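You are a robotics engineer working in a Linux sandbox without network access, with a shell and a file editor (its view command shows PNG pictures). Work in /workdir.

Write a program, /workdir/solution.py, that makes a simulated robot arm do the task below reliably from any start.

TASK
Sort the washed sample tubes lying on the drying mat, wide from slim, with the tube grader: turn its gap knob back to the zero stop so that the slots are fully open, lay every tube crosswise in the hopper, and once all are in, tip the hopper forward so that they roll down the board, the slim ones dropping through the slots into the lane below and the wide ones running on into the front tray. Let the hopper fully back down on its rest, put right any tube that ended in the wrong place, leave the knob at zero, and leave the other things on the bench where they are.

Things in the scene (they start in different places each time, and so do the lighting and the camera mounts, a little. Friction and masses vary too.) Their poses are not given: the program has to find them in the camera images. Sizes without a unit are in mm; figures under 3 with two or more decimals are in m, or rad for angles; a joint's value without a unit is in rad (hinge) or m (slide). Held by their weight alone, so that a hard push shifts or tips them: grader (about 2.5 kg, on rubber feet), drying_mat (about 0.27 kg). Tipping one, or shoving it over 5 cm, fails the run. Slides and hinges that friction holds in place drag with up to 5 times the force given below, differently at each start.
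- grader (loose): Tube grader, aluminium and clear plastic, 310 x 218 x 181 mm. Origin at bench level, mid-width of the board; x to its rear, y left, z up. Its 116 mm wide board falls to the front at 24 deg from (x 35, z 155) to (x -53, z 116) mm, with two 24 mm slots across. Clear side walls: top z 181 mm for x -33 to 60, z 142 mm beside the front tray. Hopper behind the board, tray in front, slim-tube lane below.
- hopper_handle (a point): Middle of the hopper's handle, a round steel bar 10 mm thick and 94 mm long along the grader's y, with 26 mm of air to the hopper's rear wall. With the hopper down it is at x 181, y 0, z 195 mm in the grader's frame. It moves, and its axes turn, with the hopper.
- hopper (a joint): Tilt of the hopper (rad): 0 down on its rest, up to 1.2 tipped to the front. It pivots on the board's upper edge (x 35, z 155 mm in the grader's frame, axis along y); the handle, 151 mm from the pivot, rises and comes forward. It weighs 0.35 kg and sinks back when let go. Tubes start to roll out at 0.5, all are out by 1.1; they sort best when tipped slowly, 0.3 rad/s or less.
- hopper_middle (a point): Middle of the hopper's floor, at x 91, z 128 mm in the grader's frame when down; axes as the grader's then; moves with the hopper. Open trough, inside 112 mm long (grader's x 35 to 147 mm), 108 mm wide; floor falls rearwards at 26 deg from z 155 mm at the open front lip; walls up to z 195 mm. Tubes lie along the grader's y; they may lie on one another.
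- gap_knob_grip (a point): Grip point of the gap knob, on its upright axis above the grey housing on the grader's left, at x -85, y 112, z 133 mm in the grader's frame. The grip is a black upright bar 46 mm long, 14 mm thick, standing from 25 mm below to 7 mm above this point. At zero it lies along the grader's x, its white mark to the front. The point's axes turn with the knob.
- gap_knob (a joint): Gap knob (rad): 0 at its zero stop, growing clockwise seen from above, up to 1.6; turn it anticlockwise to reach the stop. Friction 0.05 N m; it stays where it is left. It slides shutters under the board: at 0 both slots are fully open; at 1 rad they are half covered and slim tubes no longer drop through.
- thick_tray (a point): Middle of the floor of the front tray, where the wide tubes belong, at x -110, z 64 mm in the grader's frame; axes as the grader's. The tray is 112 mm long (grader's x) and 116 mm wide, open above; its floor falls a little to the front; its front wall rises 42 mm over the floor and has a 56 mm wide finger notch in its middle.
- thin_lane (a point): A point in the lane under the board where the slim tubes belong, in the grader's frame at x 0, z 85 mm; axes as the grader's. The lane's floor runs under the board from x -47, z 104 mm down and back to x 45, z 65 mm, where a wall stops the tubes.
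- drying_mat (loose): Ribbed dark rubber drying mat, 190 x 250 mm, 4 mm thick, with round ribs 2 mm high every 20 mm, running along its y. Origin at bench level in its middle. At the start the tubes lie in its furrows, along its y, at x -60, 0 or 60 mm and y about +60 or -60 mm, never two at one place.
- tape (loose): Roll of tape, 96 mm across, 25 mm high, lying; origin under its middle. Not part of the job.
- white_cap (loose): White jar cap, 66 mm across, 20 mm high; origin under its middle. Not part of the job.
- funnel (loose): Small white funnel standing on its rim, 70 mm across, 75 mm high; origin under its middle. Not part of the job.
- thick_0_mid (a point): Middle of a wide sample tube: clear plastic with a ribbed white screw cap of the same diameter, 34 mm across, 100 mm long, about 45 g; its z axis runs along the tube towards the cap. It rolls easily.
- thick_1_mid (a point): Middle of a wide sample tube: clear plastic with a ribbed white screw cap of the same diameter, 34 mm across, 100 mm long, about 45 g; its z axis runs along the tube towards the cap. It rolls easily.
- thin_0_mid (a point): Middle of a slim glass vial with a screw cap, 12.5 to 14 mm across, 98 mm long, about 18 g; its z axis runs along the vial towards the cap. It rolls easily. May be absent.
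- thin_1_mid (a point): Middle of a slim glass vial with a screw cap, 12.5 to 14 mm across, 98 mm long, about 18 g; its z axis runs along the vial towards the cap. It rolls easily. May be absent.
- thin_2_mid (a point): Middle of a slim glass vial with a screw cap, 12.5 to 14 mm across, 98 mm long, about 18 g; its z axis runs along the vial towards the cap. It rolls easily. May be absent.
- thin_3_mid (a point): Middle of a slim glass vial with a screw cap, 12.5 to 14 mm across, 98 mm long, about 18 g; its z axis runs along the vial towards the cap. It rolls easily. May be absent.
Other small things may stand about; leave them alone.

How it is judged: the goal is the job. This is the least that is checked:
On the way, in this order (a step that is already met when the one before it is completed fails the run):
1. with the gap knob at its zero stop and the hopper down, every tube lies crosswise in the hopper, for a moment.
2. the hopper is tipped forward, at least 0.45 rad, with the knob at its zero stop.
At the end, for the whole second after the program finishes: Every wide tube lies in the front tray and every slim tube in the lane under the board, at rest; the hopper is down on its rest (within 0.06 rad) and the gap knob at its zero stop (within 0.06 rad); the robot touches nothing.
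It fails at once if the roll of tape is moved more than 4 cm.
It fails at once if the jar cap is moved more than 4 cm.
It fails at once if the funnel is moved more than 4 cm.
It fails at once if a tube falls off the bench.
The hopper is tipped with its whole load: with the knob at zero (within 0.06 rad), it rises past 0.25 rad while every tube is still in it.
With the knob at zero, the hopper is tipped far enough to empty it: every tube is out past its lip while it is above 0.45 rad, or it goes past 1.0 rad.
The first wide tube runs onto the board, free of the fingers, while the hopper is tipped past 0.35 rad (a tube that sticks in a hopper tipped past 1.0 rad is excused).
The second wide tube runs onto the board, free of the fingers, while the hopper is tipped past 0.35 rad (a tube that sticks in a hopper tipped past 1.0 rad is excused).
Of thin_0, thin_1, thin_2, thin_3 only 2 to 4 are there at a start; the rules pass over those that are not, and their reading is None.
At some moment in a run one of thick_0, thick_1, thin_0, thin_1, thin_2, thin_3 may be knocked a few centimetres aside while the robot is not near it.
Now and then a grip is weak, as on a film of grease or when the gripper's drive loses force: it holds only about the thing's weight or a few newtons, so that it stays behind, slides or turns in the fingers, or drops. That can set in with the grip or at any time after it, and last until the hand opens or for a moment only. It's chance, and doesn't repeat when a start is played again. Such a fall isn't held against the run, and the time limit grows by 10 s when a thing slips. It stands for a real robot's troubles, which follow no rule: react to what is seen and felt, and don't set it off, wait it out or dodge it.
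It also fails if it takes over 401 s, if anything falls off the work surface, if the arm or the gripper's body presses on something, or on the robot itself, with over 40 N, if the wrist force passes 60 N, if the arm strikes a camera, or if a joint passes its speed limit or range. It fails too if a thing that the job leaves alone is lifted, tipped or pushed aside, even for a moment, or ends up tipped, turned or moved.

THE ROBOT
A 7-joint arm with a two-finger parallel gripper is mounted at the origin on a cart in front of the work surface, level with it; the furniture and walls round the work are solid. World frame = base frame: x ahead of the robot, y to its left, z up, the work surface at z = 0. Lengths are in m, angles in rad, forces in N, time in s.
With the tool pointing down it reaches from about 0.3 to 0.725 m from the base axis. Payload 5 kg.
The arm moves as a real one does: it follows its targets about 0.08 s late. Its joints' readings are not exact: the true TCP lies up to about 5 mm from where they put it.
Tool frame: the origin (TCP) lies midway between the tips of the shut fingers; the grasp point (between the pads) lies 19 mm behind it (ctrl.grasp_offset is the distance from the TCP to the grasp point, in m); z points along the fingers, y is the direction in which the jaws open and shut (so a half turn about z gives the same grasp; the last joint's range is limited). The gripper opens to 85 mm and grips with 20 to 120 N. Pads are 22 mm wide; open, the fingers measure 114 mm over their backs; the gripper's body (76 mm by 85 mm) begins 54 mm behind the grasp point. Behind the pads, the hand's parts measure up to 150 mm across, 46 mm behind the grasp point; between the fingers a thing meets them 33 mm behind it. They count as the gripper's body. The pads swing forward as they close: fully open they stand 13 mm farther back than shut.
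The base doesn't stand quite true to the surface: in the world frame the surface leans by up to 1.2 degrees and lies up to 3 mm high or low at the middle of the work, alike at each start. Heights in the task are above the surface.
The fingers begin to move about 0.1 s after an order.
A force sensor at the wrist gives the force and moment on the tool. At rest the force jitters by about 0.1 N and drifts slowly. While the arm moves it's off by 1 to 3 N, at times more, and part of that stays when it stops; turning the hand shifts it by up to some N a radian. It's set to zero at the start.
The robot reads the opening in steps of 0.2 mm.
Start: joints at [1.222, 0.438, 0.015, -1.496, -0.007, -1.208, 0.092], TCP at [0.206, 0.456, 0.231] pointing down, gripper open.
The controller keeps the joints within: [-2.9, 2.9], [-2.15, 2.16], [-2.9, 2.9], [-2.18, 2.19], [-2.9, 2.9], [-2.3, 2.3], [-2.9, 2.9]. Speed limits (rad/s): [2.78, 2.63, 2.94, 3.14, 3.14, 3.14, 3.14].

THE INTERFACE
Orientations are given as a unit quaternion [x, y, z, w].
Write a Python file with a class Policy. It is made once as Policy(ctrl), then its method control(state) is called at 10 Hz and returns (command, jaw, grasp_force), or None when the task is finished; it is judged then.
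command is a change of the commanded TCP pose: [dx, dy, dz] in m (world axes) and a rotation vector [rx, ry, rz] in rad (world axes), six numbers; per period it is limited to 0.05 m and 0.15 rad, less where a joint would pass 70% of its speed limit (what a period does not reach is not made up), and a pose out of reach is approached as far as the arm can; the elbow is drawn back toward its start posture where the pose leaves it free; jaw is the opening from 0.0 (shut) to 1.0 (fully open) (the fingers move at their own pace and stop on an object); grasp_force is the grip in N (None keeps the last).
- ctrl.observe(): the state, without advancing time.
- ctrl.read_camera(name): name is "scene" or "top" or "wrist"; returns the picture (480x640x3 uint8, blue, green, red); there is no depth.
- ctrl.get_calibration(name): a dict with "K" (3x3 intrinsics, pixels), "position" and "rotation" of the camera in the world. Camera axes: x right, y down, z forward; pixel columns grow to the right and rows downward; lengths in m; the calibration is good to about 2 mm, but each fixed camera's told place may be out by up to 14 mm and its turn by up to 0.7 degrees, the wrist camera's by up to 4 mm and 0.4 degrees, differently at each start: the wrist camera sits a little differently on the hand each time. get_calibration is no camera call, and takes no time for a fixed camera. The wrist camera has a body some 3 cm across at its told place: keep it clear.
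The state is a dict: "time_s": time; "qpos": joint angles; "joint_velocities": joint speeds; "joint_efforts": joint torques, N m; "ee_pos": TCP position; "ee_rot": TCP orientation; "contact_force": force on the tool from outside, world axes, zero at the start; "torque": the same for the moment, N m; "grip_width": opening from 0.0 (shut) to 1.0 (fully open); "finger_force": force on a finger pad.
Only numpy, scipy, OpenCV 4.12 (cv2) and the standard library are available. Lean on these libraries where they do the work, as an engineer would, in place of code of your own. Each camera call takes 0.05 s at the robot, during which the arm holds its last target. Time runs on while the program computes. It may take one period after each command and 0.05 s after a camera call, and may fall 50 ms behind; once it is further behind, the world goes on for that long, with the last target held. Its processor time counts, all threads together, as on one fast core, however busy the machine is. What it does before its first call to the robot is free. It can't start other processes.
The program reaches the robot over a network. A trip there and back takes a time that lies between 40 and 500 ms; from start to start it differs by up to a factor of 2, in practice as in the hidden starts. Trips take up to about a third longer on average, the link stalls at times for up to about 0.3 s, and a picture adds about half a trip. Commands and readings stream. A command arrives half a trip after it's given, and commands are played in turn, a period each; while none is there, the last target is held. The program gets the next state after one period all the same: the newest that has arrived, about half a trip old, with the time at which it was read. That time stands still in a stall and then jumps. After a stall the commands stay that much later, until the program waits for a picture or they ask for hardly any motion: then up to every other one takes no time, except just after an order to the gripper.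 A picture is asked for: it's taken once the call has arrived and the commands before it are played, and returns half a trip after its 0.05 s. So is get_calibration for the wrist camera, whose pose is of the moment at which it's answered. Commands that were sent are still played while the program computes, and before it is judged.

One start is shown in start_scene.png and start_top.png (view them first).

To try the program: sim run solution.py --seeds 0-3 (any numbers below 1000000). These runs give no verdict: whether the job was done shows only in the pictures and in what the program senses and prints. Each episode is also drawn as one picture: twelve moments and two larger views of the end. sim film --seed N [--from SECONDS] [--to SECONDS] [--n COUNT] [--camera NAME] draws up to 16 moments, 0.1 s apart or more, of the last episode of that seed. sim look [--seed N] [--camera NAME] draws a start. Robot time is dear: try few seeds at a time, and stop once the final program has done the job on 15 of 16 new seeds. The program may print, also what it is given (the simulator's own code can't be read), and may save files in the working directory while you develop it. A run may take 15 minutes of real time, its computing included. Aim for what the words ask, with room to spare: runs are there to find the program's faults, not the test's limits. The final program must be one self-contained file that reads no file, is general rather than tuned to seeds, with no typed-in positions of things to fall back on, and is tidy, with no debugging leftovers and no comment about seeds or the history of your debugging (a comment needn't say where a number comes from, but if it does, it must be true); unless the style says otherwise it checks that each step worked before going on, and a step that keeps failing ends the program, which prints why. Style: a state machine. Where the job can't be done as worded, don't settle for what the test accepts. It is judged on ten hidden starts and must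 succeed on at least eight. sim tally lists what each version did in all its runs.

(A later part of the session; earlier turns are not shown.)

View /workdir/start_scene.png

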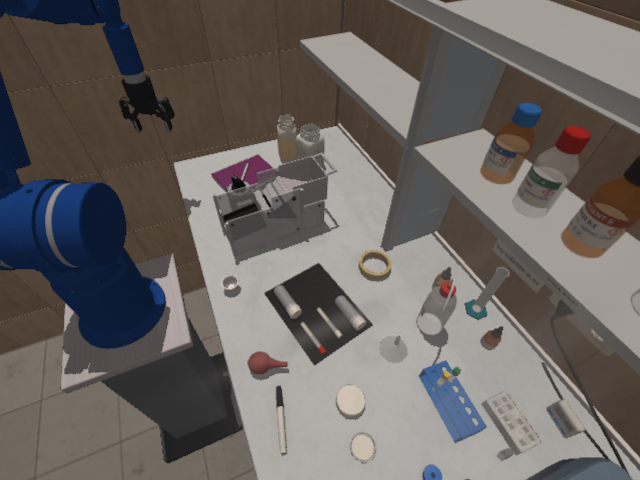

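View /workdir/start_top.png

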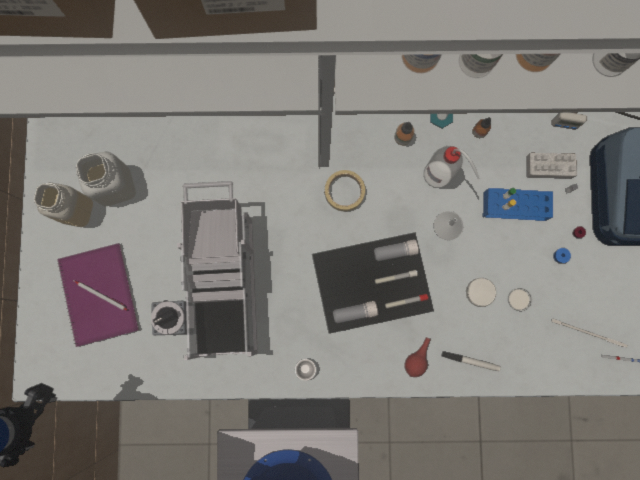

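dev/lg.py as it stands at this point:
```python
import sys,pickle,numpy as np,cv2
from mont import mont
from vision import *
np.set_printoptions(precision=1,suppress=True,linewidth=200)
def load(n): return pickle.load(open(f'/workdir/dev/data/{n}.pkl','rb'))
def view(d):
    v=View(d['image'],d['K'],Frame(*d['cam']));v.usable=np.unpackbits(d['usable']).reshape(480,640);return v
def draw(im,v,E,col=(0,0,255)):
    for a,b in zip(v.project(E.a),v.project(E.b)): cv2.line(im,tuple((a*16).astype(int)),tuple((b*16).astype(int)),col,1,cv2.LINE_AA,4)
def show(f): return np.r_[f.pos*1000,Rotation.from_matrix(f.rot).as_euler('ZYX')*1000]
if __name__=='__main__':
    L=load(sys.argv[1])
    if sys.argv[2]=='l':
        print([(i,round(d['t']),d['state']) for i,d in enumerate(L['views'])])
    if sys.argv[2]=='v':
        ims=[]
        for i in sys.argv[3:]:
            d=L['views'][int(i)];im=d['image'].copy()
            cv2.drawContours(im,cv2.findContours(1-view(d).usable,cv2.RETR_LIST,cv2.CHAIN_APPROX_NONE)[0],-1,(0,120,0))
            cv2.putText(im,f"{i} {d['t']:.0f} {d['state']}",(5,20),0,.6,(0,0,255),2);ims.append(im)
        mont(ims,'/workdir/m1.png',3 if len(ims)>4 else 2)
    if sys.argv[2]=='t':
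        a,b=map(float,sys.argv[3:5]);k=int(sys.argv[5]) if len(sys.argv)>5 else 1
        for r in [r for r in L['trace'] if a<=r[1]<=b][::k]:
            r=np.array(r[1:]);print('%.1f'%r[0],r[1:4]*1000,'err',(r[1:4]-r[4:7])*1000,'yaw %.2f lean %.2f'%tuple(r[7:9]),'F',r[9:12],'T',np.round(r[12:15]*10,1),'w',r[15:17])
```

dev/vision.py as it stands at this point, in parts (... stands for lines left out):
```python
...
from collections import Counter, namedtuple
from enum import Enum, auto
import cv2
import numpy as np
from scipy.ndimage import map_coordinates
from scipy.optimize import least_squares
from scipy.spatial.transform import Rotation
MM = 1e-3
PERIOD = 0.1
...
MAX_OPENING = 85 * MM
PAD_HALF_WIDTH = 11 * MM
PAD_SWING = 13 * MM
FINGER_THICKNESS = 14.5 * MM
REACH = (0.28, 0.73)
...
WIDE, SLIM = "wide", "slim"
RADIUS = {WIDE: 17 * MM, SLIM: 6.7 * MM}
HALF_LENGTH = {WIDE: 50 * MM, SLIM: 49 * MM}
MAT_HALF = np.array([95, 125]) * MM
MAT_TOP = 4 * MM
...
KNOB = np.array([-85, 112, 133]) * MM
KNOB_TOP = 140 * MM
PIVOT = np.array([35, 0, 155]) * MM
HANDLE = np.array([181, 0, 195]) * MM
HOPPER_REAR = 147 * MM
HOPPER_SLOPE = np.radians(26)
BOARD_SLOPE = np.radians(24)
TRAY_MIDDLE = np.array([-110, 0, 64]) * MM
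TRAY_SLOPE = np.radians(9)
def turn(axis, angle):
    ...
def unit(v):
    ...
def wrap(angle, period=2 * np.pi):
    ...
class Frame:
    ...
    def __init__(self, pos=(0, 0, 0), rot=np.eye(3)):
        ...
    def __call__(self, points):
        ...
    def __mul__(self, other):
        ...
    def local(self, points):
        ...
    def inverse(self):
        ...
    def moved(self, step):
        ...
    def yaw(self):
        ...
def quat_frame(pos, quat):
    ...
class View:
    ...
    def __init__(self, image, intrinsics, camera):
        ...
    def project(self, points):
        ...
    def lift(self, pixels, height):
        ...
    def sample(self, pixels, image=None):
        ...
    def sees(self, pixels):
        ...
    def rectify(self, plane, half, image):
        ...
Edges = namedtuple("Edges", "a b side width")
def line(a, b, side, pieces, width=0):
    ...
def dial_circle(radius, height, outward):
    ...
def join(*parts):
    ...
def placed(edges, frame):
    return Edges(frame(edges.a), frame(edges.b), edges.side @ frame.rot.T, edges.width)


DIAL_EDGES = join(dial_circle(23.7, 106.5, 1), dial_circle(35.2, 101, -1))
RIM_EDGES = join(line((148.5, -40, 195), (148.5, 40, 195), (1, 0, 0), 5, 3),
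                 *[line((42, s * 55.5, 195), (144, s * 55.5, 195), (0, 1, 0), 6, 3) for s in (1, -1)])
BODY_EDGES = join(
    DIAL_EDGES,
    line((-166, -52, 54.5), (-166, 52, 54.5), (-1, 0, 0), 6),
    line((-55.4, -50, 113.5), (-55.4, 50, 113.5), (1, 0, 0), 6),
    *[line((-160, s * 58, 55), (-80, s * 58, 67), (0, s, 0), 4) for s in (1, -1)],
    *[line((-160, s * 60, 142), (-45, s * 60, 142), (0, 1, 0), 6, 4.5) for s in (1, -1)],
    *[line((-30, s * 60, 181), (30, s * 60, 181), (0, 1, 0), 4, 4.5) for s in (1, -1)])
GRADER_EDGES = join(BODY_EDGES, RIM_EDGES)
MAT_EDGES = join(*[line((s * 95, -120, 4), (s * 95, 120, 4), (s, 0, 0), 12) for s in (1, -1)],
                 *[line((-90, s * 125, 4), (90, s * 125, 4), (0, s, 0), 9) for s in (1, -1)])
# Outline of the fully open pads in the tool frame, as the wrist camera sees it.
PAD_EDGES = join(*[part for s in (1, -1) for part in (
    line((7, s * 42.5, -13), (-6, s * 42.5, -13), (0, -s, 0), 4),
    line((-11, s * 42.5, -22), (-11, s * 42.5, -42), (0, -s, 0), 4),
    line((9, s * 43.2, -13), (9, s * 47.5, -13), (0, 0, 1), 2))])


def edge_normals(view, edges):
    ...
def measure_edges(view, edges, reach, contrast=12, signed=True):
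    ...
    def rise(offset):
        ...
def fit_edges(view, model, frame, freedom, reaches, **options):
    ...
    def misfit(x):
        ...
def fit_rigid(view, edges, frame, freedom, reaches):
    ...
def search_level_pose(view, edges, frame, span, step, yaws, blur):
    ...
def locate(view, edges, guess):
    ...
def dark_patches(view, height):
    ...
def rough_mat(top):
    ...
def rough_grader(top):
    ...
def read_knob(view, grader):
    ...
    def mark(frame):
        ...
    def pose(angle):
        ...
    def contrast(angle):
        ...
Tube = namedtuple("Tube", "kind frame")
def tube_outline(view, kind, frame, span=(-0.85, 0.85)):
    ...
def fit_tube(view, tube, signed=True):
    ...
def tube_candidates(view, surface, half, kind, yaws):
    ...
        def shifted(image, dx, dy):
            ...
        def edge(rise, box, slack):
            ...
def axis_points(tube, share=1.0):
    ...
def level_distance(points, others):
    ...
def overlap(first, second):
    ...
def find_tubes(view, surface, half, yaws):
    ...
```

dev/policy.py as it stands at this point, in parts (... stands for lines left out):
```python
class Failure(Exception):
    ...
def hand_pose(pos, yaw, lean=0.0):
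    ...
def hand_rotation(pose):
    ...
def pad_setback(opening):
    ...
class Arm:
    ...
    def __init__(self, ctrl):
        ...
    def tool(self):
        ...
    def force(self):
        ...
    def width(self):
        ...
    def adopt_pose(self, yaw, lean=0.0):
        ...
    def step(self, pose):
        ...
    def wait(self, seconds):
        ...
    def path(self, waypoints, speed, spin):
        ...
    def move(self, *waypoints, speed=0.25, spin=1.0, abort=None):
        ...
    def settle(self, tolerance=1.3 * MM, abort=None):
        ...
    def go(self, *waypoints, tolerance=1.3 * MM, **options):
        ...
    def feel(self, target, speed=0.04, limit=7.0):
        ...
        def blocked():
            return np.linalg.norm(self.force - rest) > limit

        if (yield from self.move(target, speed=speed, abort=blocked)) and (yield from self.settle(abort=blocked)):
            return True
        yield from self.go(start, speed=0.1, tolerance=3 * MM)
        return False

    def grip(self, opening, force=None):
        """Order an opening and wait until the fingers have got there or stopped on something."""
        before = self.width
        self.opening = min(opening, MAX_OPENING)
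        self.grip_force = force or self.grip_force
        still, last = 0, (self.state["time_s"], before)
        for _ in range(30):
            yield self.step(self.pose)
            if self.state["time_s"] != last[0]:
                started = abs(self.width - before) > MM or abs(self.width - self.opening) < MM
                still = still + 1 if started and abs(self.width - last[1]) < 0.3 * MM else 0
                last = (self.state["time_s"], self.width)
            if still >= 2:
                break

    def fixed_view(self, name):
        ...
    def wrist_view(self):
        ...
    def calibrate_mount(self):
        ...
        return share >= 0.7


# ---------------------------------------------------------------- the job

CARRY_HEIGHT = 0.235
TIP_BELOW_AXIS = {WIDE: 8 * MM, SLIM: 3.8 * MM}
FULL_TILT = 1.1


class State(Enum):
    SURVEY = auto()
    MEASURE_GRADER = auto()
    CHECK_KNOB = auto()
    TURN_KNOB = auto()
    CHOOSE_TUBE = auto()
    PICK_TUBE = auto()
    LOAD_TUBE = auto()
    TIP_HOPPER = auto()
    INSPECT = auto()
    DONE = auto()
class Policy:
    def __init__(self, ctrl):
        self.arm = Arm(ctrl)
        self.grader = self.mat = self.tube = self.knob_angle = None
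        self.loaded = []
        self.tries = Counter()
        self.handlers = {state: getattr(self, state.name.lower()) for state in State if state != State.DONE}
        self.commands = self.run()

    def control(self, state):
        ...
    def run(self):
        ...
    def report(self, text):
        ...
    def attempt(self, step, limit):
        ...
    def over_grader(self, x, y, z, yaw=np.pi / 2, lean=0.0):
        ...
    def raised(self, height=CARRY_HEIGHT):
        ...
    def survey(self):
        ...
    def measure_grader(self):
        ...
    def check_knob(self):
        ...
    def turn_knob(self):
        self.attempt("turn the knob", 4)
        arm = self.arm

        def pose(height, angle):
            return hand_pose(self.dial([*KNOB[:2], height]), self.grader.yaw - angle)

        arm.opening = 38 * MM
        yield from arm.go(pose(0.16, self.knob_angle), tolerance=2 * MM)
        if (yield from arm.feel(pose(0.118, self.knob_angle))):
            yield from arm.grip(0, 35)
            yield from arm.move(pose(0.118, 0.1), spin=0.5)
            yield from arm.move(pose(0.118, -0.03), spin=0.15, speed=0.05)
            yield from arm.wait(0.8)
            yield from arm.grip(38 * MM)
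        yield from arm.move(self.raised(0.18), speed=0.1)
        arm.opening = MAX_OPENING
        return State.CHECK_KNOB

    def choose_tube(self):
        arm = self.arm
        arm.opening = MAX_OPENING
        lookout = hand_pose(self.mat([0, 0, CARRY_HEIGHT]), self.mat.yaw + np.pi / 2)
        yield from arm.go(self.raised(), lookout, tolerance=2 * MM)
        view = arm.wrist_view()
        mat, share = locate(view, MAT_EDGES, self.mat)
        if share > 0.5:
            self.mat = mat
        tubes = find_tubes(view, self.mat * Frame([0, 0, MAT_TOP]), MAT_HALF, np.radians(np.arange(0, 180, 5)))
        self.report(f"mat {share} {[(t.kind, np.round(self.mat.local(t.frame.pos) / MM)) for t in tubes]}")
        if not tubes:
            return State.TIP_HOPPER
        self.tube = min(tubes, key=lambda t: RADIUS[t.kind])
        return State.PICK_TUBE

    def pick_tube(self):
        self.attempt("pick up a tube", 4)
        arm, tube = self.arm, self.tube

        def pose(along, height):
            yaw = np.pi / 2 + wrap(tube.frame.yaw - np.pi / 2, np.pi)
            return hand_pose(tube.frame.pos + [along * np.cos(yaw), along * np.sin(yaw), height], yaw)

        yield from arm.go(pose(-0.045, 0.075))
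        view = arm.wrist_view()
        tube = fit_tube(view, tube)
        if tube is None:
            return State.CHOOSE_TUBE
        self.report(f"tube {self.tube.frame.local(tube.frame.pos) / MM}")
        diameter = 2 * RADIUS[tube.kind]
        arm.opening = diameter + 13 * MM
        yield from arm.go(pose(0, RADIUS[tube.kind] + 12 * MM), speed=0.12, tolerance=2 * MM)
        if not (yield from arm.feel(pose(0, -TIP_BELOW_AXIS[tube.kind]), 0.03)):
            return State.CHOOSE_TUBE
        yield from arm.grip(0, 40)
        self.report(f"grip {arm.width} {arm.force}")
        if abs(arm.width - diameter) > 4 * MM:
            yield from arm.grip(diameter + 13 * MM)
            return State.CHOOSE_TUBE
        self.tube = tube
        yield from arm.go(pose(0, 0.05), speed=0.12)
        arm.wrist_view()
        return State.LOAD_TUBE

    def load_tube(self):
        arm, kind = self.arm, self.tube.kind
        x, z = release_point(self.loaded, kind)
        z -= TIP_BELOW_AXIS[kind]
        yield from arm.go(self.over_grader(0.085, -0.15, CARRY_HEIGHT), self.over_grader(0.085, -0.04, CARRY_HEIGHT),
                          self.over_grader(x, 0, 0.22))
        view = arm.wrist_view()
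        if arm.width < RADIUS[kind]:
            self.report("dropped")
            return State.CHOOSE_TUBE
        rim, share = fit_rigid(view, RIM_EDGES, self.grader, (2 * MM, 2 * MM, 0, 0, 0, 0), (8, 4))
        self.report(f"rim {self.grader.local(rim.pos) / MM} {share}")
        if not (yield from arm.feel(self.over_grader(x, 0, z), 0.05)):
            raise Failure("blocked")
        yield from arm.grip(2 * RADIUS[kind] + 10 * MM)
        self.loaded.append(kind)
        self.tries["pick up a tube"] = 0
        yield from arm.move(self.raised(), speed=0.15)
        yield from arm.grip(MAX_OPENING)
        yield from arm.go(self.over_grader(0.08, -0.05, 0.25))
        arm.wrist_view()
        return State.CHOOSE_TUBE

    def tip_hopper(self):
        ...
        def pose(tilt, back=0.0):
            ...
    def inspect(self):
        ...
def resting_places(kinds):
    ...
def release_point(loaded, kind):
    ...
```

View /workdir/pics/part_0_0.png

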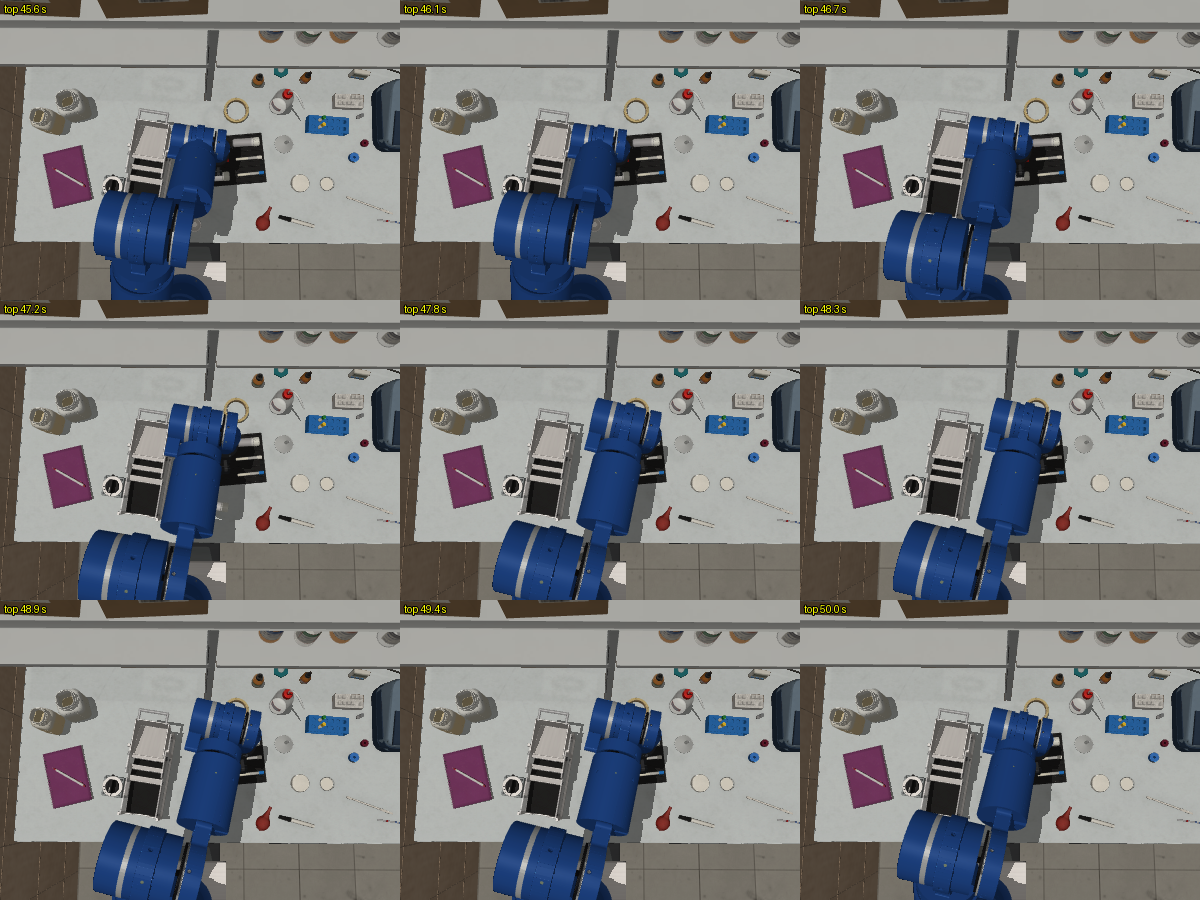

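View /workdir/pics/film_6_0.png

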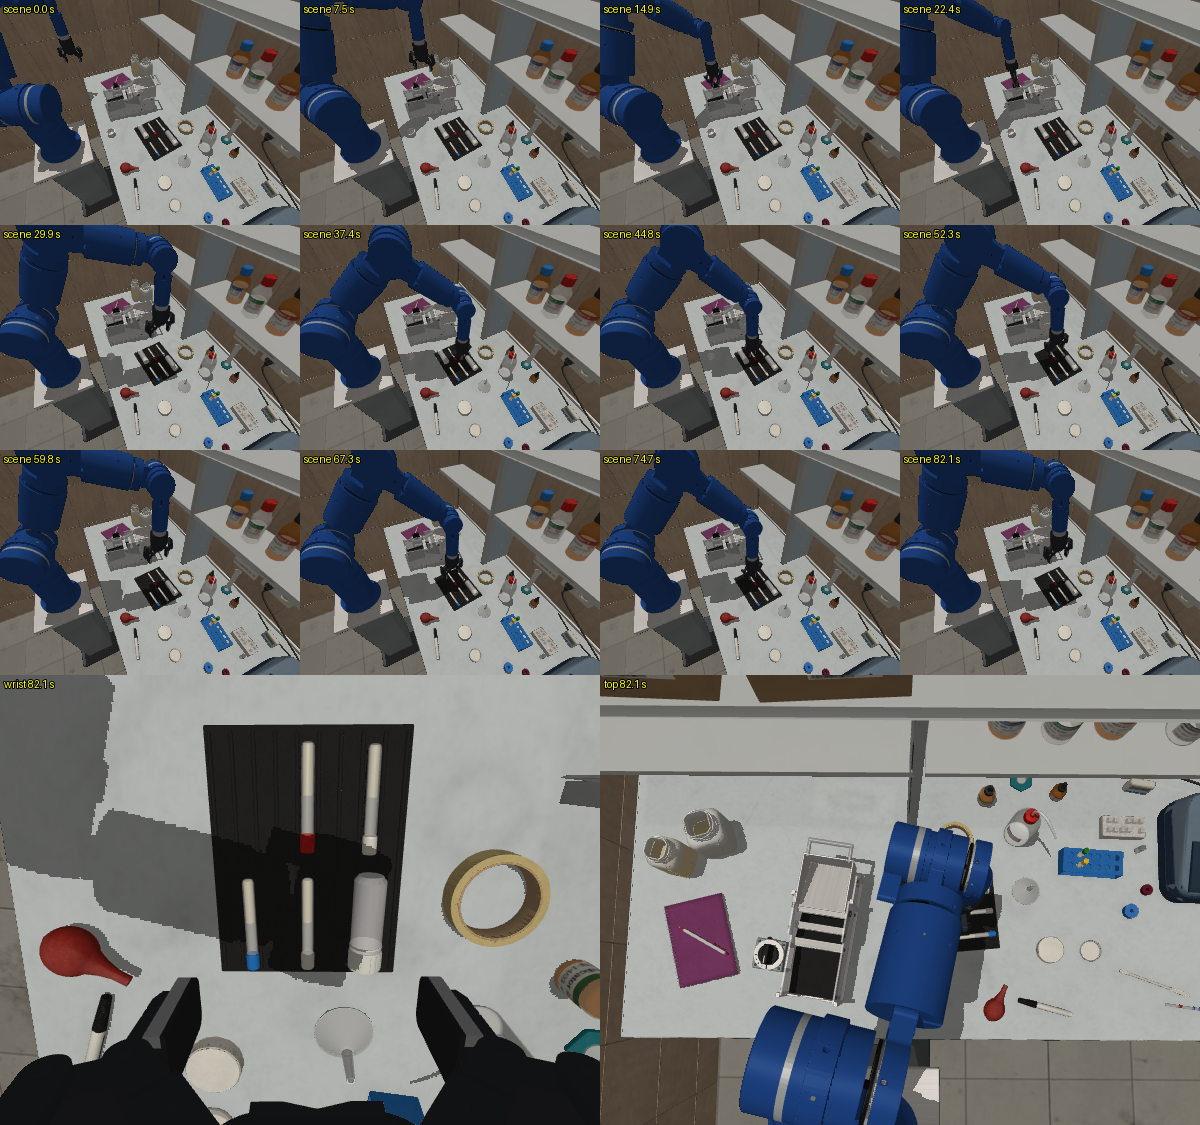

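```bash
cd /workdir/dev; python3 - <<'E'
s=open('vision.py').read()
s=s.replace("""s * 42.5, -13), (-6, s * 42.5, -13)""","s * 42.5, -16), (-6, s * 42.5, -16)").replace("(9, s * 43.2, -13), (9, s * 47.5, -13)","(9, s * 43.2, -16), (9, s * 47.5, -16)")
open('vision.py','w').write(s)
s=open('policy.py').read()
s=s.replace('''    def grip(self, opening''','''    def touch_down(self, depth):
        """Creep down by up to `depth`; the TCP's height at the first touch, or None."""
        rest, pose = self.force[2], self.pose.copy()
        lowest = pose[2] - depth
        while self.force[2] - rest < 2.5:
            if pose[2] < lowest:
                return None
            pose[2] -= 2.2 * MM * PERIOD
            yield self.step(pose)
        return self.state["ee_pos"][2] + (self.force[2] - rest) / CONTACT_STIFFNESS

    def grip(self, opening''')
s=s.replace("""        arm.opening = MAX_OPENING
        lookout = hand_pose(self.mat([0, 0, CARRY_HEIGHT]), self.mat.yaw + np.pi / 2)
        yield from arm.go(self.raised(), lookout, tolerance=2 * MM)
""","""        lookout = hand_pose(self.mat([0, 0, CARRY_HEIGHT]), self.mat.yaw + np.pi / 2)
        yield from arm.move(self.raised())
        arm.opening = MAX_OPENING
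        yield from arm.go(lookout, tolerance=2 * MM)
""")
s=s.replace("""        arm.opening = diameter + 13 * MM
        yield from arm.go(pose(0, RADIUS[tube.kind] + 12 * MM), speed=0.12, tolerance=2 * MM)
        if not (yield from arm.feel(pose(0, -TIP_BELOW_AXIS[tube.kind]), 0.03)):
            return State.CHOOSE_TUBE
""","""        arm.opening = PICK_OPENING[tube.kind]
        yield from arm.go(pose(0, RADIUS[tube.kind] + 14 * MM), speed=0.12, tolerance=2 * MM)
        if tube.kind == SLIM:
            floor = -RADIUS[SLIM] - pad_setback(arm.opening)
            if not (yield from arm.feel(pose(0, floor + (3 if self.height_known else 7) * MM), 0.025)):
                return State.CHOOSE_TUBE
            touch = yield from arm.touch_down(14 * MM)
            error = touch - pose(0, floor)[2]
            self.report(f"height error {error / MM:.1f}")
            yield from arm.go(pose(0, error - TIP_BELOW_AXIS[SLIM]), speed=0.03)
            if not self.height_known:
                self.height_known = True
                arm.mount = Frame([0, 0, -error]) * arm.mount
                self.grader = Frame([0, 0, error]) * self.grader
        elif not (yield from arm.feel(pose(0, -TIP_BELOW_AXIS[tube.kind]), 0.03)):
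            return State.CHOOSE_TUBE
""")
s=s.replace("arm.grip(diameter + 13 * MM)","arm.grip(PICK_OPENING[tube.kind])")
s=s.replace("FULL_TILT = 1.1","PICK_OPENING = {WIDE: 46 * MM, SLIM: 30 * MM}\nFULL_TILT = 1.1\nCONTACT_STIFFNESS = 13 / MM")
s=s.replace("        self.loaded = []\n","        self.loaded = []\n        self.height_known = False\n")
s=s.replace("arm.grip(0, 35)","arm.grip(0, 25)")
s=s.replace("""        yield from arm.move(self.raised(), speed=0.15)
        yield from arm.grip(MAX_OPENING)
""","""        yield from arm.move(self.raised(), speed=0.15)
        arm.opening = MAX_OPENING
""")
open('policy.py','w').write(s)
E
cat vision.py policy.py tail.py > run.py; cd ..; time sim run dev/run.py --seeds 0
```

```text
seed 0: ran (130.44 s, 3.04 s of it while the program computed)
  peaks (forces smoothed over 0.04 s; joint_speed as a share of its limit): {'wrist_N': 57.25, 'joint_speed': 0.46}
  printed:
       0.2 s  SURVEY
       0.2 s  MEASURE_GRADER
       6.1 s  grader 0.8539325842696629
       6.1 s  CHECK_KNOB
      10.5 s  knob 1.1502248533372623 0.8125 [-0.  0.  0.]
      10.5 s  TURN_KNOB
      22.6 s  CHECK_KNOB
      25.4 s  knob 0.0004957954855320044 0.84375 [ 0.  0. -0.]
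      25.4 s  CHOOSE_TUBE
      30.5 s  mat 1.0 [('slim', array([-0., 60., 11.])), ('wide', array([-61.,  65.,  21.])), ('slim', array([60., 59., 11.])), ('slim', array([  0., -66.,  11.])), ('slim', array([-59., -68.,  11.])), ('wide', array([ 61., -61.,  21.]))]
      30.5 s  PICK_TUBE
      33.5 s  tube [-0.7   0.08  0.  ]
      39.9 s  height error 2.8
      43.6 s  grip 0.010382142857142855 [-0.76  0.51 -0.38]
      45.8 s  LOAD_TUBE
      49.9 s  rim [0.43 0.46 0.  ] 0.47058823529411764
      56.3 s  CHOOSE_TUBE
      59.9 s  mat 0.9761904761904762 [('slim', array([61., 59., 11.])), ('slim', array([  0., -66.,  11.])), ('slim', array([-59., -68.,  11.])), ('wide', array([ 61., -61.,  21.]))]
      59.9 s  PICK_TUBE
      62.9 s  tube [-0.3 -0.6 -0. ]
      68.9 s  height error 0.3
      72.9 s  grip 0.018214285714285714 [ 7.11 12.97 40.97]
      73.7 s  CHOOSE_TUBE
      77.3 s  mat 0.9761904761904762 [('slim', array([61., 60., 11.])), ('slim', array([  0., -67.,  11.])), ('slim', array([-60., -67.,  11.])), ('wide', array([ 60., -61.,  21.]))]
      77.3 s  PICK_TUBE
      80.5 s  tube [-0.2  -1.06 -0.  ]
      86.0 s  height error 0.5
      90.0 s  grip 0.01803214285714286 [ 6.45  6.51 36.13]
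      90.8 s  CHOOSE_TUBE
      94.5 s  mat 1.0 [('slim', array([62., 59., 11.])), ('slim', array([  0., -66.,  11.])), ('slim', array([-59., -67.,  11.])), ('wide', array([ 61., -61.,  21.]))]
      94.5 s  PICK_TUBE
      97.4 s  tube [ 0.98 -0.17 -0.  ]
     103.2 s  height error 0.2
     107.0 s  grip 0.01803214285714286 [ 0.33  3.77 41.2 ]
     107.8 s  CHOOSE_TUBE
     111.5 s  mat 0.9761904761904762 [('slim', array([62., 59., 11.])), ('slim', array([  0., -67.,  11.])), ('slim', array([-60., -67.,  11.])), ('wide', array([ 60., -60.,  21.]))]
     111.5 s  PICK_TUBE
     114.3 s  tube [-0.18 -0.18  0.  ]
     120.2 s  height error 0.1
     124.1 s  grip 0.017485714285714285 [ 3.14 -0.2  42.2 ]
     124.9 s  CHOOSE_TUBE
     128.5 s  mat 0.9761904761904762 [('slim', array([62., 58., 11.])), ('slim', array([  0., -67.,  11.])), ('slim', array([-59., -68.,  11.])), ('wide', array([ 60., -60.,  21.]))]
     128.5 s  PICK_TUBE
     128.5 s  giving up in PICK_TUBE: could not pick up a tube in 4 tries
    log 0214616a
seed 0 drawn, picture: /workdir/pics/film_7_0.png
1 run

real	3m15.608s
user	0m0.042s
sys	0m0.001s
```

```bash
cd /workdir/dev; python3 lg.py 0214616a l; python3 lg.py 0214616a v 5 6 7 8 9 10; python3 lg.py 0214616a t 36 45 2;python3 lg.py 0214616a t 50 56 3; python3 lg.py 0214616a t 67 74 2
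```

View /workdir/m1.png

```text
[(0, 0, 'SURVEY'), (1, 6, 'MEASURE_GRADER'), (2, 10, 'CHECK_KNOB'), (3, 25, 'CHECK_KNOB'), (4, 30, 'CHOOSE_TUBE'), (5, 34, 'PICK_TUBE'), (6, 46, 'PICK_TUBE'), (7, 50, 'LOAD_TUBE'), (8, 56, 'LOAD_TUBE'), (9, 60, 'CHOOSE_TUBE'), (10, 63, 'PICK_TUBE'), (11, 77, 'CHOOSE_TUBE'), (12, 80, 'PICK_TUBE'), (13, 95, 'CHOOSE_TUBE'), (14, 97, 'PICK_TUBE'), (15, 112, 'CHOOSE_TUBE'), (16, 114, 'PICK_TUBE'), (17, 128, 'CHOOSE_TUBE')]
36.0 [ 523.6 -116.9   28.6] err [-0.1  0.3 13.1] yaw 1.67 lean 0.00 F [-0.1  0.2  0.9] T [ 0.1  0.1 -0.1] w [30.1  0. ]
36.3 [ 523.8 -117.    23.1] err [ 0.2  0.3 11.7] yaw 1.67 lean 0.00 F [-0.8  0.3 -0.5] T [ 0.1  0.1 -0.1] w [30.1  0. ]
36.5 [ 524.6 -117.1   19. ] err [1.  0.2 8.1] yaw 1.67 lean 0.00 F [-0.7 -0.1 -0. ] T [ 0.3  0.2 -0. ] w [30.1  0. ]
36.7 [ 525.2 -117.2   14.5] err [1.5 0.1 3.7] yaw 1.67 lean 0.00 F [-0.7  0.2 -0.2] T [0.1 0.3 0. ] w [30.1  0. ]
36.9 [ 524.  -117.    11.2] err [0.3 0.3 0.4] yaw 1.67 lean 0.00 F [-0.7 -0.   0.4] T [-0.   0.2  0. ] w [30.1  0. ]
37.1 [ 523.7 -116.9   11.2] err [0.  0.4 0.3] yaw 1.67 lean 0.00 F [0.  0.2 0.3] T [ 0. -0.  0.] w [30.1  0. ]
37.2 [ 523.5 -117.    11.3] err [-0.2  0.3  0.8] yaw 1.67 lean 0.00 F [-0.1  0.   0.3] T [-0.   0.1  0.1] w [30.1  0. ]
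37.5 [ 523.4 -116.9   11.3] err [-0.3  0.4  1.3] yaw 1.67 lean 0.00 F [-0.2  0.1  0.1] T [-0.   0.   0.1] w [30.1  0. ]
37.6 [ 523.3 -116.9   11.3] err [-0.4  0.4  1.8] yaw 1.67 lean 0.00 F [-0.  -0.   0.4] T [0.1 0.1 0. ] w [30.1  0. ]
37.8 [ 522.3 -116.8   10. ] err [-1.3  0.5  0.9] yaw 1.67 lean 0.00 F [-0.4  0.2  0.5] T [ 0.1 -0.   0.1] w [30.1  0. ]
38.1 [ 522.7 -116.8    9.6] err [-1.   0.5  1. ] yaw 1.67 lean 0.00 F [-0.5  0.5  0.1] T [0.1 0.2 0.1] w [30.1  0. ]
38.3 [ 522.3 -116.8    9.2] err [-1.3  0.5  1. ] yaw 1.67 lean 0.00 F [-0.4  0.1  0.2] T [-0.  -0.2  0.2] w [30.1  0. ]
38.4 [ 523.6 -116.9    9.1] err [-0.   0.4  1.3] yaw 1.67 lean 0.00 F [ 0.1 -0.1  0.5] T [ 0.1 -0.   0.1] w [30.1  0. ]
38.7 [ 523.5 -116.9    8.7] err [-0.2  0.4  1.4] yaw 1.67 lean 0.00 F [-0.4  0.2 -0.1] T [0.1 0.1 0. ] w [30.1  0. ]
38.8 [ 523.9 -117.     8.4] err [0.2 0.3 1.5] yaw 1.67 lean 0.00 F [-0.2  0.1 -0. ] T [-0.   0.1  0.1] w [30.1  0. ]
39.0 [ 523.5 -116.9    7.8] err [-0.2  0.4  1.3] yaw 1.67 lean 0.00 F [-0.2  0.4 -0.3] T [ 0.  -0.  -0.1] w [30.1  0. ]
39.2 [ 524.5 -117.1    7.6] err [0.8 0.2 1.6] yaw 1.67 lean 0.00 F [-0.6  0.5 -0. ] T [ 0.   0.1 -0.1] w [30.1  0. ]
39.4 [ 524.3 -117.     7.3] err [0.7 0.2 1.7] yaw 1.67 lean 0.00 F [-0.5  0.2  0.2] T [ 0.3  0.  -0.1] w [30.1  0. ]
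39.6 [ 523.9 -117.     6.8] err [0.2 0.3 1.6] yaw 1.67 lean 0.00 F [-0.1  0.7  0.2] T [0.1 0.1 0. ] w [30.1  0. ]
39.9 [ 524.3 -117.1    6.3] err [0.6 0.2 1.6] yaw 1.67 lean 0.00 F [1.8 0.6 4.7] T [ 0.6 -4.9 -0.1] w [30.1  2.2]
40.0 [ 524.4 -117.1    6.2] err [ 0.8  0.2 -1.3] yaw 1.67 lean 0.00 F [-0.1  1.9 10.7] T [ 2.7 -2.3  0.2] w [30.1  5.3]
40.3 [ 524.5 -117.1    6.1] err [ 0.8  0.2 -4.3] yaw 1.67 lean 0.00 F [-1.3  2.8 19.7] T [ 5.3 -1.4  0.5] w [30.1  9.7]
40.4 [ 524.4 -117.1    6.1] err [ 0.8  0.2 -4.3] yaw 1.67 lean 0.00 F [-0.5  2.4 18.7] T [ 4.4 -3.   0.4] w [30.1  9.3]
40.6 [ 524.6 -117.1    6.1] err [ 0.9  0.2 -4.2] yaw 1.67 lean 0.00 F [-4.2  2.4 13.5] T [4.4 5.  0.4] w [30.1  6.8]
40.8 [ 524.4 -117.1    6.2] err [ 0.8  0.2 -4.2] yaw 1.67 lean 0.00 F [-0.3  1.5 12.2] T [ 2.2 -2.7  0.2] w [30.1  6.1]
41.0 [ 524.4 -117.1    6.2] err [ 0.7  0.2 -4.1] yaw 1.67 lean 0.00 F [-0.   1.8 11.5] T [ 2.5 -2.7  0.2] w [30.1  5.7]
41.3 [ 524.5 -117.1    6.2] err [ 0.8  0.2 -4.1] yaw 1.67 lean 0.00 F [-3.   2.4  7.4] T [4.1 4.3 0.4] w [30.1  3.7]
41.4 [ 524.5 -117.     6.3] err [ 0.8  0.2 -4.1] yaw 1.67 lean 0.00 F [-2.   1.1  6.6] T [1.1 2.4 0.2] w [30.1  3.5]
41.6 [ 524.4 -117.1    6.3] err [ 0.8  0.2 -4.1] yaw 1.67 lean 0.00 F [-1.7  1.6  6.6] T [2.5 1.3 0.2] w [30.1  3.4]
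41.8 [ 524.4 -117.1    6.3] err [ 0.8  0.2 -4.1] yaw 1.67 lean 0.00 F [-1.7  1.5  6.6] T [2.5 1.4 0.2] w [30.1  3.4]
42.1 [ 524.4 -117.1    6.3] err [ 0.8  0.2 -4.1] yaw 1.67 lean 0.00 F [-1.6  1.6  6.7] T [2.4 1.3 0. ] w [30.1  3.4]
42.2 [ 524.4 -117.1    6.3] err [ 0.8  0.2 -4.1] yaw 1.67 lean 0.00 F [-1.7  1.6  6.7] T [2.4 1.4 0. ] w [30.1  3.4]
42.4 [ 524.4 -117.1    6.3] err [ 0.8  0.2 -4.1] yaw 1.67 lean 0.00 F [-1.5  1.7  6.6] T [2.5 1.4 0.1] w [30.1  3.4]
42.6 [ 524.5 -117.1    6.3] err [ 0.8  0.2 -4.1] yaw 1.67 lean 0.00 F [-1.7  1.1  6.6] T [1.8 1.3 0.3] w [30.1  3.3]
42.8 [ 524.4 -117.1    6.3] err [ 0.8  0.2 -4.1] yaw 1.67 lean 0.00 F [-0.3  1.3  6.4] T [ 1.5 -0.5 -0.1] w [30.1  3.2]
43.0 [ 524.4 -117.     6.3] err [ 0.7  0.3 -4. ] yaw 1.67 lean 0.00 F [ 0.  -2.3  5. ] T [-5.6 -1.9 -0.5] w [30.1  2.5]
43.3 [ 523.1 -116.7    6.9] err [-0.6  0.6 -3.5] yaw 1.67 lean 0.00 F [ 4.2  1.  -0.9] T [ 1.5 -6.7  0. ] w [26.4  1.4]
43.4 [ 524.4 -116.7    9.7] err [ 0.8  0.6 -0.6] yaw 1.67 lean 0.00 F [-0.6  0.4 -0.2] T [ 0.2  0.2 -0.1] w [10.4 42.1]
43.6 [ 524.3 -116.6   10.3] err [ 0.6  0.7 -0. ] yaw 1.67 lean 0.00 F [-0.8  0.5 -0.4] T [-0.   0.1  0.1] w [10.4 42.1]
43.8 [ 524.  -117.6   10.9] err [ 0.4 -0.3 -1.4] yaw 1.67 lean 0.00 F [-0.8  0.3 -0.2] T [ 0.1  0.3 -0.1] w [10.4 42.1]
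44.1 [ 524.  -117.6   11.1] err [  0.4  -0.3 -11.5] yaw 1.67 lean 0.00 F [-0.5  0.2 -0.4] T [ 0.1 -0.   0.1] w [10.4 42.1]
44.2 [ 523.8 -117.6   11.4] err [  0.1  -0.3 -29.2] yaw 1.67 lean 0.00 F [-0.3  0.2 -0.6] T [0.2 0.  0.1] w [10.4 42.1]
44.5 [ 521.8 -117.2   18.6] err [ -1.9   0.  -36.9] yaw 1.67 lean 0.00 F [-1.1  1.5 -1.7] T [0.1 0.1 0. ] w [10.4 42.1]
44.7 [ 523.3 -117.4   36.3] err [ -0.3  -0.2 -24.6] yaw 1.67 lean 0.00 F [ 1.  -0.6 -0.1] T [ 0.1  0.2 -0.1] w [10.4 42.1]
44.8 [ 524.1 -117.6   48.5] err [  0.5  -0.4 -12.9] yaw 1.67 lean 0.00 F [-0.9  0.7 -0.5] T [-0.   0.1  0.1] w [10.4 42.1]
50.0 [561.2 112.7 225.7] err [0.  0.2 4.4] yaw 1.43 lean 0.00 F [-0.4  0.3  0. ] T [ 0.2 -0.   0.1] w [10.4 42.1]
50.4 [561.6 112.9 225.3] err [ 0.4  0.2 18.5] yaw 1.43 lean 0.00 F [0.2 0.4 0.1] T [0.4 0.1 0. ] w [10.4 42.1]
50.6 [562.  113.4 219.1] err [ 0.9  0.5 26.7] yaw 1.43 lean 0.00 F [-1.3  0.3  0.1] T [ 0.   0.2 -0.1] w [10.4 42.1]
51.0 [561.2 113.7 197.4] err [ 0.1  0.5 19.5] yaw 1.43 lean 0.00 F [-0.2  0.3 -0.5] T [0.2 0.1 0.2] w [10.4 42.1]
51.3 [561.6 113.  187.9] err [ 0.5 -0.4 24.4] yaw 1.43 lean 0.00 F [0.  0.3 1.3] T [ 0.1  0.2 -0.1] w [10.4 42.1]
51.6 [561.3 113.4 172.3] err [ 0.3 -0.1 18.6] yaw 1.43 lean 0.00 F [ 0.1  0.7 -0.3] T [ 0.1  0.1 -0.1] w [10.4 42.1]
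51.9 [561.3 113.6 159.6] err [0.2 0.1 5.9] yaw 1.43 lean 0.00 F [-0.9  0.2 -0.2] T [0.1 0.1 0. ] w [10.4 42.1]
52.2 [561.  113.6 153.7] err [-0.   0.1 -0. ] yaw 1.43 lean 0.00 F [-0.5 -0.  -0.7] T [-0.1  0.1  0. ] w [10.4 42.1]
52.5 [561.  113.6 153.7] err [-0.   0.1 -0. ] yaw 1.43 lean 0.00 F [-0.5 -0.  -0.6] T [-0.   0.1  0. ] w [10.4 42.1]
52.8 [561.  113.6 153.7] err [-0.   0.1 -0. ] yaw 1.43 lean 0.00 F [-0.4 -0.1 -0.4] T [-0.1  0.1  0. ] w [23.3  0. ]
53.1 [561.  113.7 153.7] err [-0.   0.1 -0.5] yaw 1.43 lean 0.00 F [-0.4  0.1 -0.4] T [-0.  0. -0.] w [23.3  0. ]
53.4 [561.1 113.6 153.8] err [ -0.    0.1 -16.2] yaw 1.43 lean 0.00 F [-0.4  0.1 -0.4] T [ 0.1  0.1 -0.1] w [23.3  0. ]
53.7 [559.5 113.1 155.8] err [ -1.5  -0.5 -51.6] yaw 1.43 lean 0.00 F [-0.   0.7 -1.1] T [-0.2  0.3  0.1] w [23.3  0. ]
53.9 [560.8 114.9 182.1] err [ -0.3   1.3 -50.2] yaw 1.43 lean 0.00 F [ 0.2  0.3 -0.3] T [0.1 0.1 0. ] w [23.3  0. ]
54.3 [561.8 114.4 224.5] err [  0.8   1.5 -10.7] yaw 1.43 lean 0.00 F [0.6 0.2 1. ] T [-0.1  0.   0.1] w [23.3  0. ]
54.6 [561.1 113.9 235.1] err [ 1.1 20.3 -7.7] yaw 1.43 lean 0.00 F [-0.1  0.4  0.1] T [ 0.2  0.  -0. ] w [23.3  0. ]
54.9 [561.  105.8 238.8] err [  2.4  40.6 -15.2] yaw 1.43 lean 0.00 F [-0.  -0.2 -0.9] T [0.4 0.3 0. ] w [59.9  0. ]
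55.2 [560.5  80.1 250.3] err [ 2.2 18.3 -5. ] yaw 1.43 lean 0.00 F [-0.3  0.4  0. ] T [ 0.3  0.  -0.1] w [85.1  0. ]
55.5 [558.3  61.4 255.6] err [-0.  -0.4  0.3] yaw 1.43 lean 0.00 F [-0.1  0.3  0.2] T [0.1 0.1 0.2] w [85.1  0. ]
67.1 [ 583.2 -112.1   11.1] err [-0.2  0.5  1.5] yaw 1.66 lean 0.00 F [-0.2  0.1  0.1] T [ 0.1 -0.   0. ] w [30.1  0. ]
67.3 [ 584.  -112.1   11.1] err [0.7 0.4 1.9] yaw 1.66 lean 0.00 F [-0.4  0.1  0.6] T [ 0.   0.1 -0.2] w [30.1  0. ]
67.5 [ 584.  -112.1   11.1] err [0.6 0.4 2.3] yaw 1.66 lean 0.00 F [-0.4  0.   0.5] T [0.  0.1 0. ] w [30.1  0. ]
67.7 [ 583.5 -112.     9.7] err [0.1 0.5 1.4] yaw 1.66 lean 0.00 F [-0.6 -0.4  0.1] T [-0.2  0.2  0.1] w [30.1  0. ]
67.9 [ 583.7 -112.     9.3] err [0.4 0.5 1.4] yaw 1.66 lean 0.00 F [-0.4  0.2  0.3] T [0.1 0.  0.1] w [30.1  0. ]
68.1 [ 583.7 -112.     9.3] err [0.4 0.5 1.9] yaw 1.66 lean 0.00 F [-0.3  0.2  0.3] T [ 0.  -0.   0.1] w [30.1  0. ]
68.3 [ 584.  -112.     8.5] err [0.6 0.6 1.5] yaw 1.66 lean 0.00 F [-0.5 -0.1 -0. ] T [-0.1 -0.   0. ] w [30.1  0. ]
68.5 [ 583.6 -111.9    7.8] err [0.3 0.6 1.3] yaw 1.66 lean 0.00 F [ 0.3 -0.1  0.7] T [-0.1 -0.9 -0.1] w [30.1  0.3]
68.7 [ 584.  -112.     7.8] err [0.7 0.6 1.7] yaw 1.66 lean 0.00 F [-0.4  0.1  0.4] T [0.2 0.6 0.1] w [30.1  0.2]
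68.9 [ 584.1 -112.1    7.6] err [0.8 0.5 2. ] yaw 1.66 lean 0.00 F [0.8 4.9 8. ] T [ 9.3 -4.2  0.8] w [30.1  4. ]
69.0 [ 584.2 -112.2    7.4] err [ 0.9  0.4 -0.3] yaw 1.66 lean 0.00 F [-1.3  9.7 19.9] T [18.6 -2.   1.6] w [30.1  9.9]
69.3 [ 584.2 -112.2    7.4] err [ 0.9  0.4 -4. ] yaw 1.66 lean 0.00 F [-1.3  9.7 19.9] T [18.6 -2.   1.6] w [30.1  9.9]
69.5 [ 584.2 -112.2    7.4] err [ 0.9  0.4 -4.5] yaw 1.66 lean 0.00 F [-1.2  9.4 19.9] T [18.  -2.2  1.6] w [30.1  9.9]
69.7 [ 584.2 -112.2    7.4] err [ 0.9  0.4 -4.5] yaw 1.66 lean 0.00 F [-1.2  9.4 19.9] T [18.  -2.1  1.7] w [30.1  9.9]
69.9 [ 584.2 -112.2    7.4] err [ 0.9  0.4 -4.5] yaw 1.66 lean 0.00 F [-1.3  9.4 19.8] T [18.  -2.1  1.6] w [30.1  9.9]
70.1 [ 584.2 -112.2    7.4] err [ 0.9  0.4 -4.5] yaw 1.66 lean 0.00 F [-1.3  9.4 19.7] T [17.9 -2.1  1.4] w [30.1  9.9]
70.3 [ 584.2 -112.2    7.4] err [ 0.9  0.4 -4.5] yaw 1.66 lean 0.00 F [-1.2  9.3 19.7] T [17.9 -2.1  1.7] w [30.1  9.9]
70.5 [ 584.2 -112.2    7.4] err [ 0.9  0.3 -4.5] yaw 1.66 lean 0.00 F [-1.1  8.9 19.9] T [17.3 -2.   1.4] w [30.1  9.9]
70.7 [ 584.2 -112.2    7.4] err [ 0.9  0.4 -4.5] yaw 1.66 lean 0.00 F [-1.2  8.9 19.8] T [17.4 -2.1  1.3] w [30.1  9.9]
70.9 [ 584.2 -112.2    7.4] err [ 0.9  0.4 -4.5] yaw 1.66 lean 0.00 F [-1.2  9.  20. ] T [17.3 -2.2  1.5] w [30.1  9.9]
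71.1 [ 584.2 -112.2    7.4] err [ 0.9  0.4 -4.5] yaw 1.66 lean 0.00 F [-1.   9.1 20. ] T [17.3 -2.2  1.6] w [30.1  9.9]
71.3 [ 584.2 -112.2    7.4] err [ 0.9  0.4 -4.5] yaw 1.66 lean 0.00 F [-0.9  9.  19.8] T [17.3 -2.1  1.7] w [30.1  9.9]
71.5 [ 584.2 -112.2    7.4] err [ 0.9  0.4 -4.5] yaw 1.66 lean 0.00 F [-1.2  9.2 19.7] T [17.5 -2.1  1.6] w [30.1  9.9]
71.7 [ 584.2 -112.2    7.4] err [ 0.9  0.3 -4.5] yaw 1.66 lean 0.00 F [-1.2  9.  19.8] T [17.4 -2.2  1.5] w [30.1  9.9]
71.9 [ 584.2 -112.2    7.4] err [ 0.9  0.4 -4.5] yaw 1.66 lean 0.00 F [-1.3  9.  19.7] T [17.2 -2.   1.5] w [30.1  9.9]
72.1 [ 584.2 -112.2    7.4] err [ 0.9  0.4 -4.5] yaw 1.66 lean 0.00 F [-1.   9.  19.8] T [17.5 -2.2  1.5] w [30.1  9.9]
72.3 [ 584.2 -112.2    7.4] err [ 0.9  0.4 -4.5] yaw 1.66 lean 0.00 F [-1.3  9.  19.9] T [17.2 -2.   1.6] w [30.1  9.9]
72.5 [ 583.3 -113.     7.9] err [-0.  -0.5 -4. ] yaw 1.66 lean 0.00 F [-5.6  0.3 52.5] T [1.5 6.4 5.6] w [20.  52.2]
72.7 [ 583.6 -113.1    8.3] err [ 0.2 -0.6 -3.6] yaw 1.66 lean 0.00 F [ 7.9 13.4 40.6] T [ 25.6 -14.    1.5] w [18.4 34.1]
72.9 [ 583.6 -113.1    8.3] err [ 0.3 -0.6 -3.6] yaw 1.66 lean 0.00 F [ 7.1 13.  41. ] T [ 25.1 -13.4   1.3] w [18.2 34.9]
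73.1 [ 583.6 -113.1    8.3] err [ 0.2 -0.6 -3.6] yaw 1.66 lean 0.00 F [ 7.2 13.1 41. ] T [ 25.2 -13.4   1.3] w [18.2 34.9]
73.3 [ 583.6 -113.1    8.3] err [ 0.2 -0.6 -3.6] yaw 1.66 lean 0.00 F [ 7.2 13.1 40.7] T [ 25.2 -13.5   1.4] w [18.2 34.9]
73.5 [ 583.  -113.3    7.9] err [-0.3 -0.7 -3.9] yaw 1.66 lean 0.00 F [-1.  -0.3  0.4] T [-0.2  0.5 -0.2] w [29.9  0. ]
73.7 [ 582.5 -113.2    8. ] err [-0.8 -0.6 -3.9] yaw 1.66 lean 0.00 F [-0.5  0.3  0.5] T [ 0.1  0.1 -0.2] w [30.1  0. ]
73.9 [ 582.6 -113.3   10.8] err [-0.8 -0.8 -6. ] yaw 1.66 lean 0.00 F [-0.3  0.   0.1] T [ 0.2  0.2 -0.1] w [30.1  0. ]
```

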